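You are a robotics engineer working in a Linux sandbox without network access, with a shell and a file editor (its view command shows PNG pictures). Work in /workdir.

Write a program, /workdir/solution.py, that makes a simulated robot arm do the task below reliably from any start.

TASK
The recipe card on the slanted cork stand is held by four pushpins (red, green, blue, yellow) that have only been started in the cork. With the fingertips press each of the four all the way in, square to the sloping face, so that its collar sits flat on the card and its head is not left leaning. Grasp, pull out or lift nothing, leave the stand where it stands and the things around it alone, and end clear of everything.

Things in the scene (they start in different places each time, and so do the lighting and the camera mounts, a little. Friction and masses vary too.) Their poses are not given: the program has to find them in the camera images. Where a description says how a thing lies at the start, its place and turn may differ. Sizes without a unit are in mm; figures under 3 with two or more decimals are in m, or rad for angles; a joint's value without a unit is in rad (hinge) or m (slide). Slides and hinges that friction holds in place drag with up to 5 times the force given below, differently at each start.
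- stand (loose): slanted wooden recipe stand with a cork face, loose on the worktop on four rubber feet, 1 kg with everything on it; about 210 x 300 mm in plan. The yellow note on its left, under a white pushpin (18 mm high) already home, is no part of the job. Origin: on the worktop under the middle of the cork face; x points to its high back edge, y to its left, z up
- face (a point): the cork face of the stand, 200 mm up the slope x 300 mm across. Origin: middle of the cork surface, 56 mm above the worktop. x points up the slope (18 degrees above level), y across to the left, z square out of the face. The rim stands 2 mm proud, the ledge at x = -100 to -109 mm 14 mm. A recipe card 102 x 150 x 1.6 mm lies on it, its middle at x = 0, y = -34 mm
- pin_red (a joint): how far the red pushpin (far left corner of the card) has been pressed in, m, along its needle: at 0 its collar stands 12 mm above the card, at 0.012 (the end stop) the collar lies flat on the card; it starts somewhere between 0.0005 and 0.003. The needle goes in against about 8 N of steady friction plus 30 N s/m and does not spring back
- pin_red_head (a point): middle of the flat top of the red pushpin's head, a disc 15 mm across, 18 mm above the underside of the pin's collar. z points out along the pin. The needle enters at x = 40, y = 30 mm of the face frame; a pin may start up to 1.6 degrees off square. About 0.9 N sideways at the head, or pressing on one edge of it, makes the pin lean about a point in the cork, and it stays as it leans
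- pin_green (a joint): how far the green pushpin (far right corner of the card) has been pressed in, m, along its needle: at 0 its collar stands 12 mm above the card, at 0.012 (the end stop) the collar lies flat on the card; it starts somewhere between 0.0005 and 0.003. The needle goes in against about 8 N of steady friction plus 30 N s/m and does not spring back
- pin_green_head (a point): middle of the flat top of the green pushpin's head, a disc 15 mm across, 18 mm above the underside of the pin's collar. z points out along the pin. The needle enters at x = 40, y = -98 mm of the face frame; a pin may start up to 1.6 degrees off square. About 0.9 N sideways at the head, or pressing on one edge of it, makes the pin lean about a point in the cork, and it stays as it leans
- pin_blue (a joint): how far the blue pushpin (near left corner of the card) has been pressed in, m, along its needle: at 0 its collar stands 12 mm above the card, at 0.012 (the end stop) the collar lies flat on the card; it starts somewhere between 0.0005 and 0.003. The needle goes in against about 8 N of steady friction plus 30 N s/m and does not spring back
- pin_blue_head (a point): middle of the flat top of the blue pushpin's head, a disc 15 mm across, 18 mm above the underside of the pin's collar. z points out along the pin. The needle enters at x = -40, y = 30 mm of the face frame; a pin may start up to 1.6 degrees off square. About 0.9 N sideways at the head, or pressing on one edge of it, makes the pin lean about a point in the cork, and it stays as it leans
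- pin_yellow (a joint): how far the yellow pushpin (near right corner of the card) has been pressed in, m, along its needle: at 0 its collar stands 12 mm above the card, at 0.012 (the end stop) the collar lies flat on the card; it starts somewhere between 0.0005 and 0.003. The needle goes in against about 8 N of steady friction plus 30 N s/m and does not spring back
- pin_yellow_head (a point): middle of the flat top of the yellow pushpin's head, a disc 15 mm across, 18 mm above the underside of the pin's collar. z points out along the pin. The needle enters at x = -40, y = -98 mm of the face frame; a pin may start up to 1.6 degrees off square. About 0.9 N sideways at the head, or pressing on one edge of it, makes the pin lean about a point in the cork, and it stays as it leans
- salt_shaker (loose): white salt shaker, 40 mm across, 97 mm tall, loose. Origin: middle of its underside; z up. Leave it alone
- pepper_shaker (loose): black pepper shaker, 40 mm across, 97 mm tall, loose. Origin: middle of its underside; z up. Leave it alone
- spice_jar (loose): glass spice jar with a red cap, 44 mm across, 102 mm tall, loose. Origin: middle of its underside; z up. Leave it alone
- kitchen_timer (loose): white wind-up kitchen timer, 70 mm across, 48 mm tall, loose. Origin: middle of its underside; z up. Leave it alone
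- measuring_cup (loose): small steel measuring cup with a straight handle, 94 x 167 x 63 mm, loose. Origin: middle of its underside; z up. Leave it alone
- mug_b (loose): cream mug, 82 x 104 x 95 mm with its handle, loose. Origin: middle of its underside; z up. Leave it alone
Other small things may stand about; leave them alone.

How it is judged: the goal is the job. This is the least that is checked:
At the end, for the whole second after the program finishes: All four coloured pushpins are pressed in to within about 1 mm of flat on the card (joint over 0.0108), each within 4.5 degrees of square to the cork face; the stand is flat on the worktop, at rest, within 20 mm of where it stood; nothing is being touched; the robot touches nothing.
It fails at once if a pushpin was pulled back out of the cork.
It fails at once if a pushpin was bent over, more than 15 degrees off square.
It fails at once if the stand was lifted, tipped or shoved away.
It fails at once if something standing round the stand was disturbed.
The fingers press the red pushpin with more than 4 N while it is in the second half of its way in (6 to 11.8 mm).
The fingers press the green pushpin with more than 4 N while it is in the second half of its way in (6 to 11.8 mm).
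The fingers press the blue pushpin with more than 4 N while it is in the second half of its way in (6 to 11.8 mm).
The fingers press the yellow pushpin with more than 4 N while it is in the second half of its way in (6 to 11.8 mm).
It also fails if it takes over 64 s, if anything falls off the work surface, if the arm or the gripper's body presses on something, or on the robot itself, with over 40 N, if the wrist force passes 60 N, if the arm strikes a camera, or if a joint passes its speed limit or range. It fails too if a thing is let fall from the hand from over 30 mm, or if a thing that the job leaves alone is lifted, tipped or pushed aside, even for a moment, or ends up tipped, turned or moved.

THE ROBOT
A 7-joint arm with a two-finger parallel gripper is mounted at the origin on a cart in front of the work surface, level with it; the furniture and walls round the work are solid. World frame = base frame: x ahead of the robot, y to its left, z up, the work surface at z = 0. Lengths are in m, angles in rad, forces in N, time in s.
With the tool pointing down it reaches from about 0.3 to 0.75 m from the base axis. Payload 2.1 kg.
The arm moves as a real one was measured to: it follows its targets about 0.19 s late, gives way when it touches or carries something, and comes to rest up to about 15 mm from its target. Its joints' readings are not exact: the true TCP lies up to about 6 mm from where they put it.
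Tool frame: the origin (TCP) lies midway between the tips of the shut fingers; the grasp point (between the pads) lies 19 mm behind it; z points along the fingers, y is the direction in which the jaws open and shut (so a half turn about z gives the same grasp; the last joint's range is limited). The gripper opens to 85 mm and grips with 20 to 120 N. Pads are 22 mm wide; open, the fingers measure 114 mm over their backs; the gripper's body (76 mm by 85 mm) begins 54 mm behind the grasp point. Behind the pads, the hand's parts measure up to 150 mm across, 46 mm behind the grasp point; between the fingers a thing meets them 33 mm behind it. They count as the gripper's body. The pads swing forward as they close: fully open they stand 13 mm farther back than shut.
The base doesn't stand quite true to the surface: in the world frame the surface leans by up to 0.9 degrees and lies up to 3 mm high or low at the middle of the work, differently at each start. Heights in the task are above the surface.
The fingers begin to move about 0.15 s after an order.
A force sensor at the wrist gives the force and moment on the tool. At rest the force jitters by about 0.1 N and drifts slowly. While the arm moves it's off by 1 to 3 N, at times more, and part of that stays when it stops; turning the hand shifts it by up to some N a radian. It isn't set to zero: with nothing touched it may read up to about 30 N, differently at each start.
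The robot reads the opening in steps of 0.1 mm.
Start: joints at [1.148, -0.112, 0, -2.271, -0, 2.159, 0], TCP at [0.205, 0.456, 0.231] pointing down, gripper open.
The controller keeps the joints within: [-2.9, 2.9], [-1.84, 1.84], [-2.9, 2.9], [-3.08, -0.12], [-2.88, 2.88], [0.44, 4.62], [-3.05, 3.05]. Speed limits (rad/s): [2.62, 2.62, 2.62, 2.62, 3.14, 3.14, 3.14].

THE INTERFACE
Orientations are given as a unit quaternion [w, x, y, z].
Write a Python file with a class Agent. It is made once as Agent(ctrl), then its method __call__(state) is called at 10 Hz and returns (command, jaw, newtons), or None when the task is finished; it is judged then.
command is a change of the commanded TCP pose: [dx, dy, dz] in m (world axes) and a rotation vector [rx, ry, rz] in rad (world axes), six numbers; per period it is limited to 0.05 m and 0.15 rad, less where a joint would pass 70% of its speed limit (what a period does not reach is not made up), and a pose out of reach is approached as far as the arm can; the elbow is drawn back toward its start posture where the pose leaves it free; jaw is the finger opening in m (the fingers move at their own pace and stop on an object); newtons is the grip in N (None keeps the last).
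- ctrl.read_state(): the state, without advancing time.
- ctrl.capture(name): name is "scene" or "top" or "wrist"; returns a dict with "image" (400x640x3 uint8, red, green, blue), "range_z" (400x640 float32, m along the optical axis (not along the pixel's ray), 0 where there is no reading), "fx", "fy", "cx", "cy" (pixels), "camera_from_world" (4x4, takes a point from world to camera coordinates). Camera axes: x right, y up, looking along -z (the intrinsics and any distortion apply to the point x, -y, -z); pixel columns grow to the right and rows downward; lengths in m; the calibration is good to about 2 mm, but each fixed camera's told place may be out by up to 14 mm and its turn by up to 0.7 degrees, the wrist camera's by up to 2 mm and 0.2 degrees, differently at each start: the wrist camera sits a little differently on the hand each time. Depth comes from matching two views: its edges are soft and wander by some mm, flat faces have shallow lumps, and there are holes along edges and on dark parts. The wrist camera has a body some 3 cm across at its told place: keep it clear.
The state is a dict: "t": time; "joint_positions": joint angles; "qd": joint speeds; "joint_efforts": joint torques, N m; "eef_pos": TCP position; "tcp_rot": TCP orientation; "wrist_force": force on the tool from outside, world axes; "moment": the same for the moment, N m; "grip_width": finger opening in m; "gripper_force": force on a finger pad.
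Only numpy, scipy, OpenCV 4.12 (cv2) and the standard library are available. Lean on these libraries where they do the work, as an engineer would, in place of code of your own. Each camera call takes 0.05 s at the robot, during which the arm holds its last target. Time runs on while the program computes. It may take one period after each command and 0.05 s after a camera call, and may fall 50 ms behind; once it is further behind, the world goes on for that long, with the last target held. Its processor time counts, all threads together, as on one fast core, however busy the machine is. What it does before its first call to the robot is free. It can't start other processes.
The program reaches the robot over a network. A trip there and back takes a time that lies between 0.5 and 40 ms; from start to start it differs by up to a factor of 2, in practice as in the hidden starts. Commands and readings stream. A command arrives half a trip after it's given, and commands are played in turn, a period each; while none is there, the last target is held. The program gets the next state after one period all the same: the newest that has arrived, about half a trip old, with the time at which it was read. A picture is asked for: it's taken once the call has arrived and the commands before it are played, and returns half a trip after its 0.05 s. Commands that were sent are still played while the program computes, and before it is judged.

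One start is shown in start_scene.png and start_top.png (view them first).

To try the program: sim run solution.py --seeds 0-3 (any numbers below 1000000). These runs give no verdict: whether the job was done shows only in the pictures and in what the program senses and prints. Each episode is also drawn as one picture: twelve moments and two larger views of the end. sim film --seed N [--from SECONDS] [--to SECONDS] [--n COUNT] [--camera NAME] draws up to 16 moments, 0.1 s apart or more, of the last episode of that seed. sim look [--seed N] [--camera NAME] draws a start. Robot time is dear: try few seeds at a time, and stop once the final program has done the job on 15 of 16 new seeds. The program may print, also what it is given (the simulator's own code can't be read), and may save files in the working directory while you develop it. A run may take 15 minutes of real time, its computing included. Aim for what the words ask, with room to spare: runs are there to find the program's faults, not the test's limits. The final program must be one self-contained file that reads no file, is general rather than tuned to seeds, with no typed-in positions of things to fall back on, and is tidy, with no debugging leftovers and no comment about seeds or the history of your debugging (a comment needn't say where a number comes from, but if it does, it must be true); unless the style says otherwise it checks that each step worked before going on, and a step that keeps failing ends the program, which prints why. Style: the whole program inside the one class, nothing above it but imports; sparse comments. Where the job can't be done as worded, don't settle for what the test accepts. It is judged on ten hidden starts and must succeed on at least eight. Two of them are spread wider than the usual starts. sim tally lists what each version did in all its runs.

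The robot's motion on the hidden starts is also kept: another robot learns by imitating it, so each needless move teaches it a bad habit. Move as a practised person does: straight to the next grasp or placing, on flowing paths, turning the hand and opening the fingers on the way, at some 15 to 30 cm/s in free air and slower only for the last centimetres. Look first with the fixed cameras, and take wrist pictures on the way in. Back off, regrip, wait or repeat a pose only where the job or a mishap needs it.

View /workdir/start_scene.png

View /workdir/start_top.png

```bash
cd /workdir; ls -la; sim --help; sim run --help; sim film --help; sim look --help; nproc; python3 -c "import scipy, cv2, matplotlib; print(scipy.__version__)"
```

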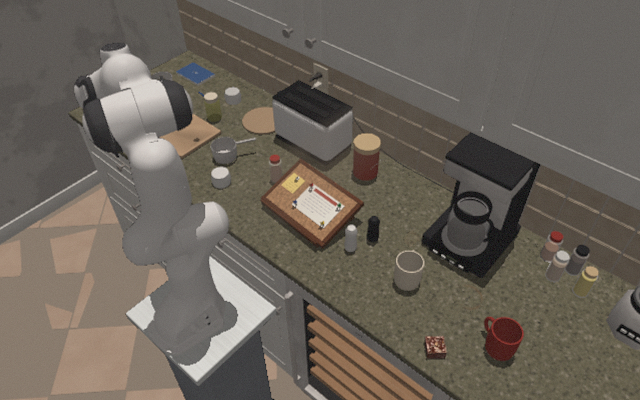

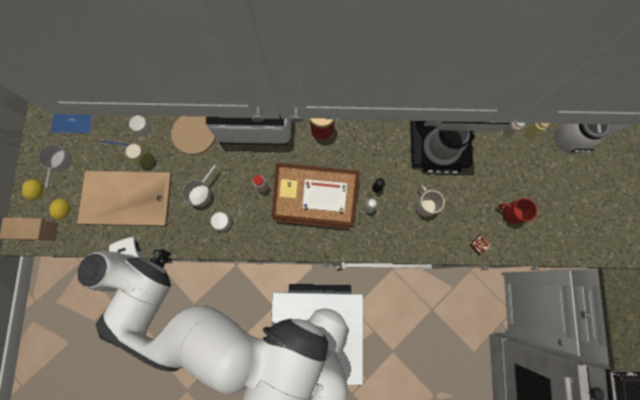

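```text
total 792
drwxr-xr-x  3 agent agent   4096 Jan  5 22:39 .
drwxr-xr-x 23 root  root    4096 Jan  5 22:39 ..
drwxr-xr-x  2 agent agent   4096 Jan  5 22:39 pics
-rw-r--r--  1 agent agent 431230 Jan  1  1970 start_scene.png
-rw-r--r--  1 agent agent 362853 Jan  1  1970 start_top.png
usage: sim [-h] {run,look,film,tally} ...

positional arguments:
  {run,look,film,tally}

options:
  -h, --help            show this help message and exit
usage: sim run [-h] [--seeds SEEDS] [--film] program

positional arguments:
  program

options:
  -h, --help     show this help message and exit
  --seeds SEEDS
  --film
usage: sim film [-h] [--seed SEED] [--from START] [--to STOP] [--n N]
                [--camera CAMERA]

options:
  -h, --help       show this help message and exit
  --seed SEED
  --from START
  --to STOP
  --n N
  --camera CAMERA
usage: sim look [-h] [--seed SEED] [--camera CAMERA]

options:
  -h, --help       show this help message and exit
  --seed SEED
  --camera CAMERA
4
Traceback (most recent call last):
  File "<string>", line 1, in <module>
    import scipy, cv2, matplotlib; print(scipy.__version__)
    ^^^^^^^^^^^^^^^^^^^^^^^^^^^^^
ModuleNotFoundError: No module named 'matplotlib'
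```

```bash
cd /workdir; mkdir -p d; cat > p0.py <<'E'
import numpy as np, pickle, time, os
class Agent:
    def __init__(s, c): s.c=c
    def __call__(s, st):
        d={n:s.c.capture(n) for n in ("scene","top","wrist")}
        d['st']=st
        print(st)
        for n in ("scene","top","wrist"):
            print(n,{k:v for k,v in d[n].items() if k not in('image','range_z','camera_from_world')}); print(np.linalg.inv(d[n]['camera_from_world']).round(4))
        f='d/s0_%d.pkl'%int(abs(d['top']['camera_from_world'][0,3])*1e7); print(f)
        pickle.dump(d,open(f,'wb'))
        return None
E
sim run p0.py --seeds 0-5; ls d pics
```

```text
seed 0: ran (1.52 s)
  peaks (forces smoothed over 0.04 s; joint_speed as a share of its limit): {'wrist_N': 0.04, 'joint_speed': 0.0}
  printed:
    {'t': 0.0, 'joint_positions': array([ 1.14799839e+00, -1.08222334e-01,  3.08714793e-06, -2.27174714e+00,
           -1.16670675e-07,  2.15895011e+00,  3.25672386e-06]), 'qd': array([-0.00270065, -0.00158337, -0.00271387, -0.00055428,  0.00122172,
            0.00435031,  0.00037963]), 'joint_efforts': array([ -0.1393046 , -27.55444556,  -0.19717973,  23.24510754,
             0.65727316,   2.51528886,   0.08814629]), 'eef_pos': array([0.20482144, 0.45523045, 0.22917726]), 'tcp_rot': array([ 0.0012422 ,  0.83973399,  0.54299318, -0.00192064]), 'wrist_force': array([ 2.32464207,  4.4115649 , -7.38577335]), 'moment': array([ 0.10220234, -0.14017811, -0.05295436]), 'gripper_force': 0.0, 'grip_width': 0.08541}
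    scene {'fx': 541.239983428865, 'fy': 541.239983428865, 'cx': 319.82211492052437, 'cy': 201.15670033718115}
    [[ 0.6691  0.5513 -0.4984 -0.4106]
     [-0.7423  0.4627 -0.4847 -0.8854]
     [-0.0366  0.6943  0.7188  1.3362]
     [ 0.      0.      0.      1.    ]]
    top {'fx': 377.4546388198686, 'fy': 377.4546388198686, 'cx': 322.97149274899755, 'cy': 204.07759991541477}
    [[-0.0104  0.9804 -0.1968  0.2277]
     [-0.9999 -0.0117 -0.0058 -0.0251]
     [-0.008   0.1967  0.9804  1.3796]
     [ 0.      0.      0.      1.    ]]
    wrist {'fx': 287.38822571621495, 'fy': 287.38822571621495, 'cx': 319.9160700410372, 'cy': 198.53197598862965}
    [[-9.118e-01 -3.957e-01 -1.095e-01  1.543e-01]
     [ 4.106e-01 -8.787e-01 -2.435e-01  4.019e-01]
     [ 1.000e-04 -2.670e-01  9.637e-01  3.730e-01]
     [ 0.000e+00  0.000e+00  0.000e+00  1.000e+00]]
    d/s0_117934.pkl
seed 1: ran (1.51 s)
  peaks (forces smoothed over 0.04 s; joint_speed as a share of its limit): {'wrist_N': 0.03, 'joint_speed': 0.0}
  printed:
    {'t': 0.0, 'joint_positions': array([ 1.14800019e+00, -1.08176474e-01,  3.78590936e-07, -2.27172590e+00,
            3.61698794e-07,  2.15896365e+00, -8.31993324e-07]), 'qd': array([-0.00254263, -0.00017257,  0.00293912,  0.00246136,  0.00148189,
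            0.002309  ,  0.0013461 ]), 'joint_efforts': array([ -0.33909355, -27.17169506,  -0.40510013,  23.41205545,
             0.6973919 ,   2.5588767 ,   0.08700614]), 'eef_pos': array([0.20482506, 0.45523771, 0.22916512]), 'tcp_rot': array([ 0.00124492,  0.83973319,  0.5429944 , -0.00192549]), 'wrist_force': array([ 0.64137394, -4.24588396, -1.90560646]), 'moment': array([-0.04427772,  0.01113241, -0.05195543]), 'gripper_force': 0.0, 'grip_width': 0.08541}
    scene {'fx': 541.239983428865, 'fy': 541.239983428865, 'cx': 319.82211492052437, 'cy': 201.15670033718115}
    [[ 0.6829  0.5339 -0.4985 -0.3747]
     [-0.7304  0.4872 -0.4787 -0.8523]
     [-0.0127  0.691   0.7227  1.3466]
     [ 0.      0.      0.      1.    ]]
    top {'fx': 377.4546388198686, 'fy': 377.4546388198686, 'cx': 322.97149274899755, 'cy': 204.07759991541477}
    [[-1.8800e-02  9.8670e-01 -1.6140e-01  2.3420e-01]
     [-9.9980e-01 -1.8600e-02  2.3000e-03 -2.0200e-02]
     [-8.0000e-04  1.6140e-01  9.8690e-01  1.3688e+00]
     [ 0.0000e+00  0.0000e+00  0.0000e+00  1.0000e+00]]
    wrist {'fx': 287.38822571621495, 'fy': 287.38822571621495, 'cx': 319.9160700410372, 'cy': 198.53197598862965}
    [[-9.118e-01 -3.957e-01 -1.095e-01  1.543e-01]
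     [ 4.106e-01 -8.787e-01 -2.435e-01  4.019e-01]
     [ 1.000e-04 -2.670e-01  9.637e-01  3.730e-01]
     [ 0.000e+00  0.000e+00  0.000e+00  1.000e+00]]
    d/s0_147208.pkl
seed 2: ran (1.53 s)
  peaks (forces smoothed over 0.04 s; joint_speed as a share of its limit): {'wrist_N': 0.05, 'joint_speed': 0.0}
  printed:
    {'t': 0.0, 'joint_positions': array([ 1.14800271e+00, -1.08229783e-01,  1.73367260e-06, -2.27175157e+00,
           -1.68610538e-06,  2.15895377e+00,  6.69819254e-07]), 'qd': array([ 1.93696217e-03,  1.71443437e-04,  1.25478243e-03, -2.72378706e-03,
            1.19379020e-03,  7.37790804e-04, -7.07544532e-05]), 'joint_efforts': array([ -0.08962677, -27.62894655,  -0.1827475 ,  23.21667242,
             0.66761755,   2.51158763,   0.04409238]), 'eef_pos': array([0.20482029, 0.45523086, 0.22917929]), 'tcp_rot': array([ 0.00124088,  0.83973225,  0.54299589, -0.00191753]), 'wrist_force': array([-0.17431169, -1.58488595, -6.34897213]), 'moment': array([ 0.06111263,  0.08766306, -0.02454123]), 'gripper_force': 0.0, 'grip_width': 0.08541}
    scene {'fx': 541.239983428865, 'fy': 541.239983428865, 'cx': 319.82211492052437, 'cy': 201.15670033718115}
    [[ 0.6866  0.523  -0.5051 -0.4217]
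     [-0.727   0.4856 -0.4854 -0.8819]
     [-0.0086  0.7005  0.7136  1.3293]
     [ 0.      0.      0.      1.    ]]
    top {'fx': 377.4546388198686, 'fy': 377.4546388198686, 'cx': 322.97149274899755, 'cy': 204.07759991541477}
    [[-0.0301  0.9796 -0.1987  0.2068]
     [-0.9993 -0.0337 -0.0147 -0.0472]
     [-0.0211  0.1981  0.98    1.4023]
     [ 0.      0.      0.      1.    ]]
    wrist {'fx': 287.38822571621495, 'fy': 287.38822571621495, 'cx': 319.9160700410372, 'cy': 198.53197598862965}
    [[-9.118e-01 -3.957e-01 -1.095e-01  1.543e-01]
     [ 4.106e-01 -8.787e-01 -2.435e-01  4.019e-01]
     [ 1.000e-04 -2.670e-01  9.637e-01  3.730e-01]
     [ 0.000e+00  0.000e+00  0.000e+00  1.000e+00]]
    d/s0_114202.pkl
seed 3: ran (1.5 s)
  peaks (forces smoothed over 0.04 s; joint_speed as a share of its limit): {'wrist_N': 0.06, 'joint_speed': 0.0}
  printed:
    {'t': 0.0, 'joint_positions': array([ 1.14800096e+00, -1.08227357e-01, -2.55567746e-05, -2.27174949e+00,
            3.07065461e-06,  2.15895031e+00,  1.15553557e-06]), 'qd': array([ 1.86642402e-04,  1.70775020e-03, -3.10530219e-04, -1.35793592e-03,
            6.19259718e-05, -1.70045892e-03,  8.14561914e-05]), 'joint_efforts': array([  0.3206219 , -27.59683665,   0.243734  ,  23.18281801,
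             0.67092142,   2.53523515,   0.09535069]), 'eef_pos': array([0.20483223, 0.45522513, 0.22917872]), 'tcp_rot': array([ 0.00123898,  0.83974094,  0.54298244, -0.00192101]), 'wrist_force': array([2.09450827, 0.02230922, 0.25562512]), 'moment': array([ 0.00028298, -0.0305304 , -0.01754478]), 'gripper_force': 0.0, 'grip_width': 0.08541}
    scene {'fx': 541.239983428865, 'fy': 541.239983428865, 'cx': 319.82211492052437, 'cy': 201.15670033718115}
    [[ 0.7087  0.4871 -0.5104 -0.4259]
     [-0.7049  0.5192 -0.4832 -0.8603]
     [ 0.0296  0.7022  0.7113  1.3268]
     [ 0.      0.      0.      1.    ]]
    top {'fx': 377.4546388198686, 'fy': 377.4546388198686, 'cx': 322.97149274899755, 'cy': 204.07759991541477}
    [[-0.0119  0.9807 -0.195   0.2041]
     [-0.9999 -0.0127 -0.0026 -0.0386]
     [-0.005   0.195   0.9808  1.3907]
     [ 0.      0.      0.      1.    ]]
    wrist {'fx': 287.38822571621495, 'fy': 287.38822571621495, 'cx': 319.9160700410372, 'cy': 198.53197598862965}
    [[-9.118e-01 -3.957e-01 -1.095e-01  1.543e-01]
     [ 4.106e-01 -8.787e-01 -2.435e-01  4.019e-01]
     [ 1.000e-04 -2.670e-01  9.637e-01  3.730e-01]
     [ 0.000e+00  0.000e+00  0.000e+00  1.000e+00]]
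    d/s0_291147.pkl
seed 4: ran (1.52 s)
  peaks (forces smoothed over 0.04 s; joint_speed as a share of its limit): {'wrist_N': 0.02, 'joint_speed': 0.0}
  printed:
    {'t': 0.0, 'joint_positions': array([ 1.14800076e+00, -1.08175810e-01,  1.24499038e-06, -2.27172248e+00,
            8.26014086e-07,  2.15896226e+00, -2.94901834e-06]), 'qd': array([-0.00084836, -0.00115902, -0.00152032,  0.00035991,  0.00099871,
           -0.00060432, -0.00030797]), 'joint_efforts': array([ -0.22238646, -27.23876946,  -0.34110668,  23.37297833,
             0.65391941,   2.59990145,   0.03346866]), 'eef_pos': array([0.20482475, 0.45523894, 0.22916621]), 'tcp_rot': array([ 0.00124442,  0.83973229,  0.54299578, -0.001925  ]), 'wrist_force': array([-5.24761066, -0.46685506, -1.57125443]), 'moment': array([ 0.01027103,  0.15775893, -0.05275795]), 'gripper_force': 0.0, 'grip_width': 0.08541}
    scene {'fx': 541.239983428865, 'fy': 541.239983428865, 'cx': 319.82211492052437, 'cy': 201.15670033718115}
    [[ 0.6844  0.5416 -0.4881 -0.3883]
     [-0.7291  0.505  -0.4619 -0.8425]
     [-0.0036  0.672   0.7405  1.377 ]
     [ 0.      0.      0.      1.    ]]
    top {'fx': 377.4546388198686, 'fy': 377.4546388198686, 'cx': 322.97149274899755, 'cy': 204.07759991541477}
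    [[-0.0794  0.9785 -0.1902  0.233 ]
     [-0.9968 -0.0786  0.0117 -0.0206]
     [-0.0035  0.1905  0.9817  1.3641]
     [ 0.      0.      0.      1.    ]]
    wrist {'fx': 287.38822571621495, 'fy': 287.38822571621495, 'cx': 319.9160700410372, 'cy': 198.53197598862965}
    [[-9.118e-01 -3.957e-01 -1.095e-01  1.543e-01]
     [ 4.105e-01 -8.787e-01 -2.435e-01  4.019e-01]
     [ 1.000e-04 -2.670e-01  9.637e-01  3.730e-01]
     [ 0.000e+00  0.000e+00  0.000e+00  1.000e+00]]
    d/s0_27003.pkl
seed 5: ran (1.52 s)
  peaks (forces smoothed over 0.04 s; joint_speed as a share of its limit): {'wrist_N': 0.05, 'joint_speed': 0.0}
  printed:
    {'t': 0.0, 'joint_positions': array([ 1.14800127e+00, -1.08235290e-01,  6.10976285e-07, -2.27175654e+00,
            1.19952478e-06,  2.15894803e+00, -3.56645172e-06]), 'qd': array([-0.00138045, -0.00255864,  0.00074662, -0.00044503,  0.0011117 ,
           -0.00343666, -0.00180397]), 'joint_efforts': array([ -0.15583586, -27.69847529,  -0.2459788 ,  23.15043009,
             0.63897834,   2.49947132,   0.10507882]), 'eef_pos': array([0.20481966, 0.45522768, 0.2291793 ]), 'tcp_rot': array([ 0.00124122,  0.83973222,  0.54299591, -0.0019204 ]), 'wrist_force': array([ 0.98604929, -5.18034614, -1.02139925]), 'moment': array([-0.30620352, -0.10026241,  0.22367418]), 'gripper_force': 0.0, 'grip_width': 0.08541}
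    scene {'fx': 541.239983428865, 'fy': 541.239983428865, 'cx': 319.82211492052437, 'cy': 201.15670033718115}
    [[ 0.6725  0.5342 -0.5123 -0.3999]
     [-0.7399  0.4676 -0.4836 -0.8586]
     [-0.0188  0.7042  0.7097  1.3272]
     [ 0.      0.      0.      1.    ]]
    top {'fx': 377.4546388198686, 'fy': 377.4546388198686, 'cx': 322.97149274899755, 'cy': 204.07759991541477}
    [[-0.0427  0.9777 -0.2055  0.1984]
     [-0.999  -0.0451 -0.0071 -0.0434]
     [-0.0162  0.205   0.9786  1.3906]
     [ 0.      0.      0.      1.    ]]
    wrist {'fx': 287.38822571621495, 'fy': 287.38822571621495, 'cx': 319.9160700410372, 'cy': 198.53197598862965}
    [[-9.118e-01 -3.957e-01 -1.095e-01  1.543e-01]
     [ 4.106e-01 -8.787e-01 -2.435e-01  4.019e-01]
     [ 1.000e-04 -2.670e-01  9.637e-01  3.730e-01]
     [ 0.000e+00  0.000e+00  0.000e+00  1.000e+00]]
    d/s0_123294.pkl
6 run
d:
s0_114202.pkl
s0_117934.pkl
s0_123294.pkl
s0_147208.pkl
s0_27003.pkl
s0_291147.pkl

pics:
```

```bash
cd /workdir; cat > u.py <<'E'
import numpy as np, pickle, glob, cv2
from scipy.spatial.transform import Rotation as Rot
np.set_printoptions(precision=4,suppress=True,linewidth=180)
def cloud(c):
    z=c['range_z']; v,u=np.mgrid[:400,:640]
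    p=np.stack([(u-c['cx'])/c['fx']*z,-(v-c['cy'])/c['fy']*z,-z],-1)
    T=np.linalg.inv(c['camera_from_world'])
    return p@T[:3,:3].T+T[:3,3]
def R(st): return Rot.from_quat(np.roll(st['tcp_rot'],-1)).as_matrix()
E
cat > a.py <<'E'
from u import *
rows=[]
for f in sorted(glob.glob('d/s0*')):
    d=pickle.load(open(f,'rb')); r=[]
    for n in('top','scene'):
        c=d[n];P=cloud(c)
        h=cv2.applyColorMap(np.clip((P[...,2]+.02)/.15*255,0,255).astype('u1'),cv2.COLORMAP_TURBO);h[c['range_z']==0]=0
        for im in(c['image'][...,::-1],h): r.append(cv2.resize(im[140:260,220:420],None,fx=2,fy=2,interpolation=0))
    rows.append(np.hstack(r))
cv2.imwrite('o.png',np.vstack(rows))
T=np.linalg.inv(d['wrist']['camera_from_world']);Rt=R(d['st'])
print(Rt);print(Rt.T@T[:3,:3],Rt.T@(T[:3,3]-d['st']['eef_pos']))
cv2.imwrite('w.png',d['wrist']['image'][...,::-1])
for n in('top','scene'):
  P=cloud(d[n])[d[n]['range_z']>0]
  P=P[(abs(P[:,1])<.3)&(P[:,0]>.35)]
  for z in np.arange(.1,1,.05):
    q=P[(P[:,2]>z)&(P[:,2]<z+.05)]
    if len(q):print(n,round(z,2),len(q),np.percentile(q[:,0],[1,50]))
E
python3 a.py
```

View /workdir/o.png

View /workdir/w.png

```text
[[ 0.4103  0.9119 -0.0019]
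 [ 0.9119 -0.4103 -0.0042]
 [-0.0046 -0.     -1.    ]]
[[ 0.0003 -0.9625 -0.2714]
 [-1.     -0.0003  0.    ]
 [-0.0001  0.2714 -0.9625]] [-0.07   -0.0242 -0.1435]
top 0.1 459 [0.4702 0.6917]
top 0.15 472 [0.6883 0.6956]
top 0.2 36 [0.6762 0.6926]
top 0.25 12 [0.6689 0.6763]
top 0.3 4 [0.6468 0.6525]
top 0.35 7 [0.6132 0.6314]
top 0.4 5 [0.6066 0.6105]
top 0.45 20 [0.5832 0.5884]
top 0.5 107 [0.564  0.5707]
top 0.55 2033 [0.5449 0.5625]
top 0.6 2906 [0.535  0.5631]
top 0.65 3263 [0.5593 0.5622]
top 0.7 3943 [0.559  0.5617]
top 0.75 4928 [0.5586 0.561 ]
top 0.8 6198 [0.5582 0.5607]
top 0.85 7837 [0.5579 0.5601]
top 0.9 10333 [0.5574 0.5596]
top 0.95 3347 [0.5567 0.5592]
scene 0.1 2265 [0.6863 0.8079]
scene 0.15 3236 [0.6887 0.8572]
scene 0.2 1569 [0.8716 0.888 ]
scene 0.25 302 [0.8407 0.8795]
scene 0.3 22 [0.776  0.8118]
scene 0.35 19 [0.7144 0.7477]
scene 0.4 19 [0.6593 0.6748]
scene 0.45 55 [0.5961 0.6114]
scene 0.5 1018 [0.5545 0.5629]
scene 0.55 3017 [0.5315 0.5608]
scene 0.6 2875 [0.5541 0.561 ]
scene 0.65 2586 [0.5538 0.5596]
scene 0.7 2076 [0.5541 0.5597]
scene 0.75 1222 [0.553  0.5596]
scene 0.8 201 [0.5536 0.5584]
```

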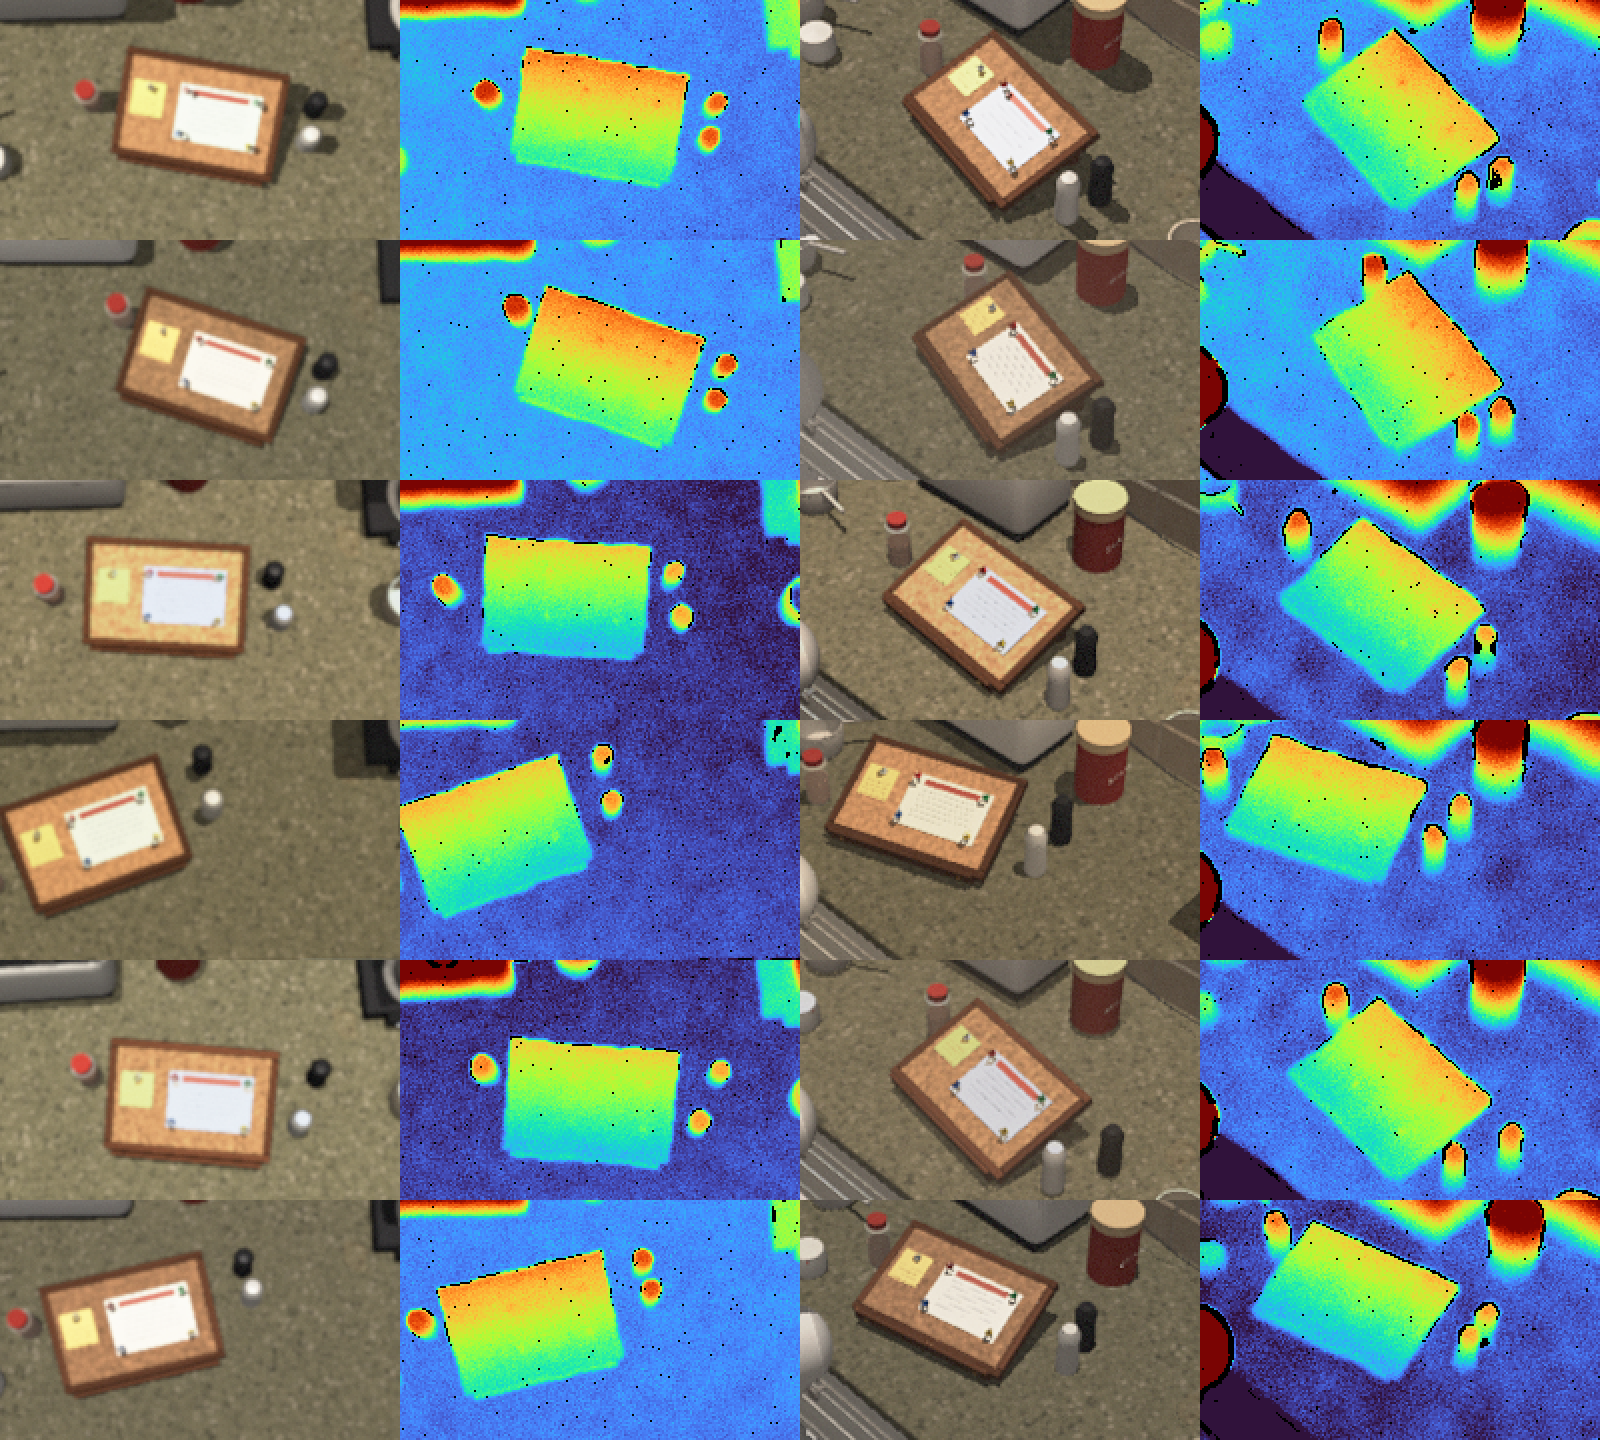

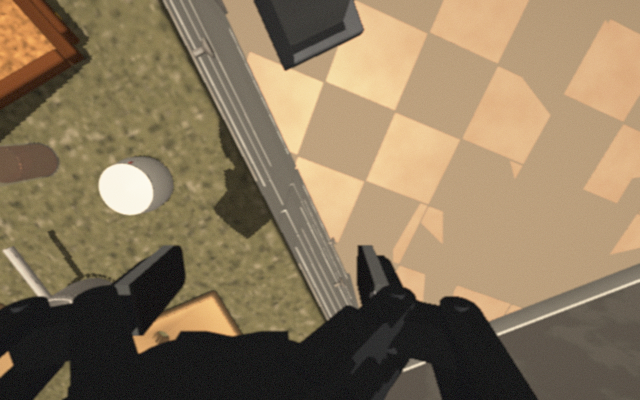

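```bash
cd /workdir; cat > p1.py <<'E'
import numpy as np, pickle, cv2
from scipy import ndimage
from scipy.spatial.transform import Rotation
class Agent:
    def __init__(self, c):
        self.ctrl=c; self.g=self.run(); self.log=[]; self.pics=[]
    def __call__(self, st):
        self.st=st; self.pos=st['eef_pos']; self.rot=Rotation.from_quat(np.roll(st['tcp_rot'],-1))
        r=next(self.g,None)
        self.log.append((st,self.cp.copy(),self.cr.as_quat()))
        if r is None: pickle.dump((self.log,self.pics,self.o,self.F),open('d/p1.pkl','wb'))
        return r
    @staticmethod
    def cloud(c):
        z=c['range_z']; v,u=np.indices(z.shape)
        p=np.stack([(u-c['cx'])/c['fx']*z,-(v-c['cy'])/c['fy']*z,-z],-1)
        T=np.linalg.inv(c['camera_from_world'])
        return p@T[:3,:3].T+T[:3,3]
    @staticmethod
    def plane(p,tols):
        q=p
        for t in tols:
            m=q.mean(0); n=np.linalg.eigh(np.cov(q.T))[1][:,0]; n*=np.sign(n[2])
            q=p[abs((p-m)@n)<t]
        return m,n
    def find(self,c):
        P=self.cloud(c); ok=c['range_z']>0
        near=ok&(P[...,0]>.2)&(np.hypot(P[...,0],P[...,1])<.85)
        m,up=self.plane(P[near&(abs(P[...,2])<.035)][::5],(.015,.008,.005,.005))
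        h=(P-m)@up
        w=ok.astype('f4'); S=cv2.GaussianBlur(P*w[...,None],(0,0),2.5)/(cv2.GaussianBlur(w,(0,0),2.5)[...,None]+1e-6)
        N=np.cross(np.gradient(S,axis=0),np.gradient(S,axis=1)); sl=np.degrees(np.arccos(np.clip(abs(N@up)/(np.linalg.norm(N,axis=2)+1e-12),0,1)))
        band=near&(h>.012)&(h<.105)
        lab,_=ndimage.label(ndimage.binary_opening(ndimage.binary_closing(band&(abs(sl-18)<9)),iterations=2))
        k=np.bincount(lab[lab>0]).argmax(); seed=(lab==k)&ok
        m2,n=self.plane(P[seed],(.006,.005,.005))
        lab,_=ndimage.label(ndimage.binary_opening(ndimage.binary_closing(band&(abs((P-m2)@n)<.008)),iterations=3))
        q=P[(lab==np.bincount(lab[seed]).argmax())&ok]
        y=np.cross(n,up);y/=np.linalg.norm(y);x=np.cross(y,n);F=np.c_[x,y,n]
        (a,b),sz,ang=cv2.minAreaRect(((q-m2)@F)[:,:2].astype('f4'))
        o=m2+F@[a,b,0]
        print(o,sz,ang,np.degrees(np.arccos(n@up)),np.degrees(np.arctan2(x[1],x[0])),(o-m)@up)
        o[2]=.056
        return o,F
    def send(self,p,r):
        d=np.r_[p-self.cp,(r*self.cr.inv()).as_rotvec()]; self.cp=p.copy(); self.cr=r
        return d,0.,60
    def snap(self):
        c=self.ctrl.capture('wrist'); self.pics.append((c,self.st,self.ctrl.read_state()))
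    def move(self,p,r,T,snaps=()):
        p0,r0=self.cp.copy(),self.cr; n=round(T*10); rv=(r*r0.inv()).as_rotvec()
        for i in range(1,n+1):
            s=i/n; s=s*s*(3-2*s)
            yield self.send(p0+s*(p-p0),Rotation.from_rotvec(rv*s)*r0)
            if i in snaps:self.snap()
    def run(self):
        self.cp=self.pos.copy(); self.cr=self.rot
        o,F=self.o,self.F=self.find(self.ctrl.capture('top'))
        r=Rotation.from_matrix(F*[1,-1,-1])
        yield from self.move(o+F@[0,0,.13],r,2.4,(18,21))
        yield from self.move(self.cp,r,.6); self.snap()
        for x,y in((.04,.03),(.04,-.098),(-.04,-.098),(-.04,.03)):
            yield from self.move(o+F@[x,y,.055],r,1)
            yield from self.move(self.cp,r,.8); self.snap()
        for a in range(3):
            p=self.cp.copy()
            yield from self.move(p+F[:,a]*.012,r,1.5)
            yield from self.move(p,r,1.5)
E
cat > a.py <<'E'
from u import *
import p1
a=p1.Agent(None)
for f in sorted(glob.glob('d/s0*')):
    d=pickle.load(open(f,'rb'))
    for n in('top','scene'): a.find(d[n])
E
python3 a.py && sim run p1.py --seeds 0; ls pics
```

```text
[ 0.4981 -0.0113  0.0621] (0.21338295936584473, 0.302777498960495) 2.047318458557129 17.82278528829568 -13.728885804287675 0.05440754532088104
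[0.482  0.0037 0.0569] (0.20791147649288177, 0.3130624294281006) 0.4381334185600281 17.923532282797876 -13.711800819746115 0.054079276728314314
[ 0.4896 -0.0179  0.0653] (0.21235598623752594, 0.29784345626831055) 0.17501682043075562 17.92599902964169 -20.644023083022745 0.05462935711492996
[ 0.484  -0.0079  0.0629] (0.20870569348335266, 0.32921573519706726) 0.5919773578643799 17.63757161938396 -20.15628575310512 0.05435093254668631
[0.5012 0.0422 0.044 ] (0.21025815606117249, 0.29797208309173584) 0.17752881348133087 18.488641023883474 -6.174561648384909 0.05400806881353998
[0.4988 0.0452 0.0471] (0.21436846256256104, 0.30775517225265503) 2.017404079437256 17.743119908066152 -6.94531964892712 0.05364238261557285
[0.4729 0.1704 0.0482] (0.3031022846698761, 0.21449624001979828) 88.6137466430664 17.688350144804676 18.503529577069173 0.05400995886217801
[0.4905 0.1589 0.0524] (0.3020114600658417, 0.21230335533618927) 89.61593627929688 18.515973107877667 18.26856730967267 0.05406172955852651
[ 0.4606 -0.0044  0.0443] (0.29683706164360046, 0.21142986416816711) 89.6805191040039 17.717574381506797 -9.418066983618282 0.05399592395820817
[ 0.4627 -0.0007  0.0551] (0.2078743278980255, 0.30870673060417175) 1.229693055152893 18.13777081298614 -9.826634872979028 0.05523606846650885
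[0.4727 0.0982 0.0588] (0.2109091579914093, 0.29913023114204407) 1.5668864250183105 17.636013309643758 11.763751682872659 0.05361225314878492
[0.4751 0.1115 0.0436] (0.20970846712589264, 0.3076741099357605) 0.43126124143600464 17.79074693147277 13.457569692325123 0.05330045464706859
seed 0: ran (21.22 s, 0.1 s of it while the program computed)
  peaks (forces smoothed over 0.04 s; joint_speed as a share of its limit): {'wrist_N': 1.51, 'joint_speed': 0.26}
  printed:
    [ 0.49068719 -0.01715954  0.06521257] (0.29599159955978394, 0.2111816555261612) 89.72571563720703 18.229506783065396 -20.2219505140007 0.05446590721680042
seed 0 drawn, picture: /workdir/pics/film_7_0.png
1 run
film_7_0.png
```

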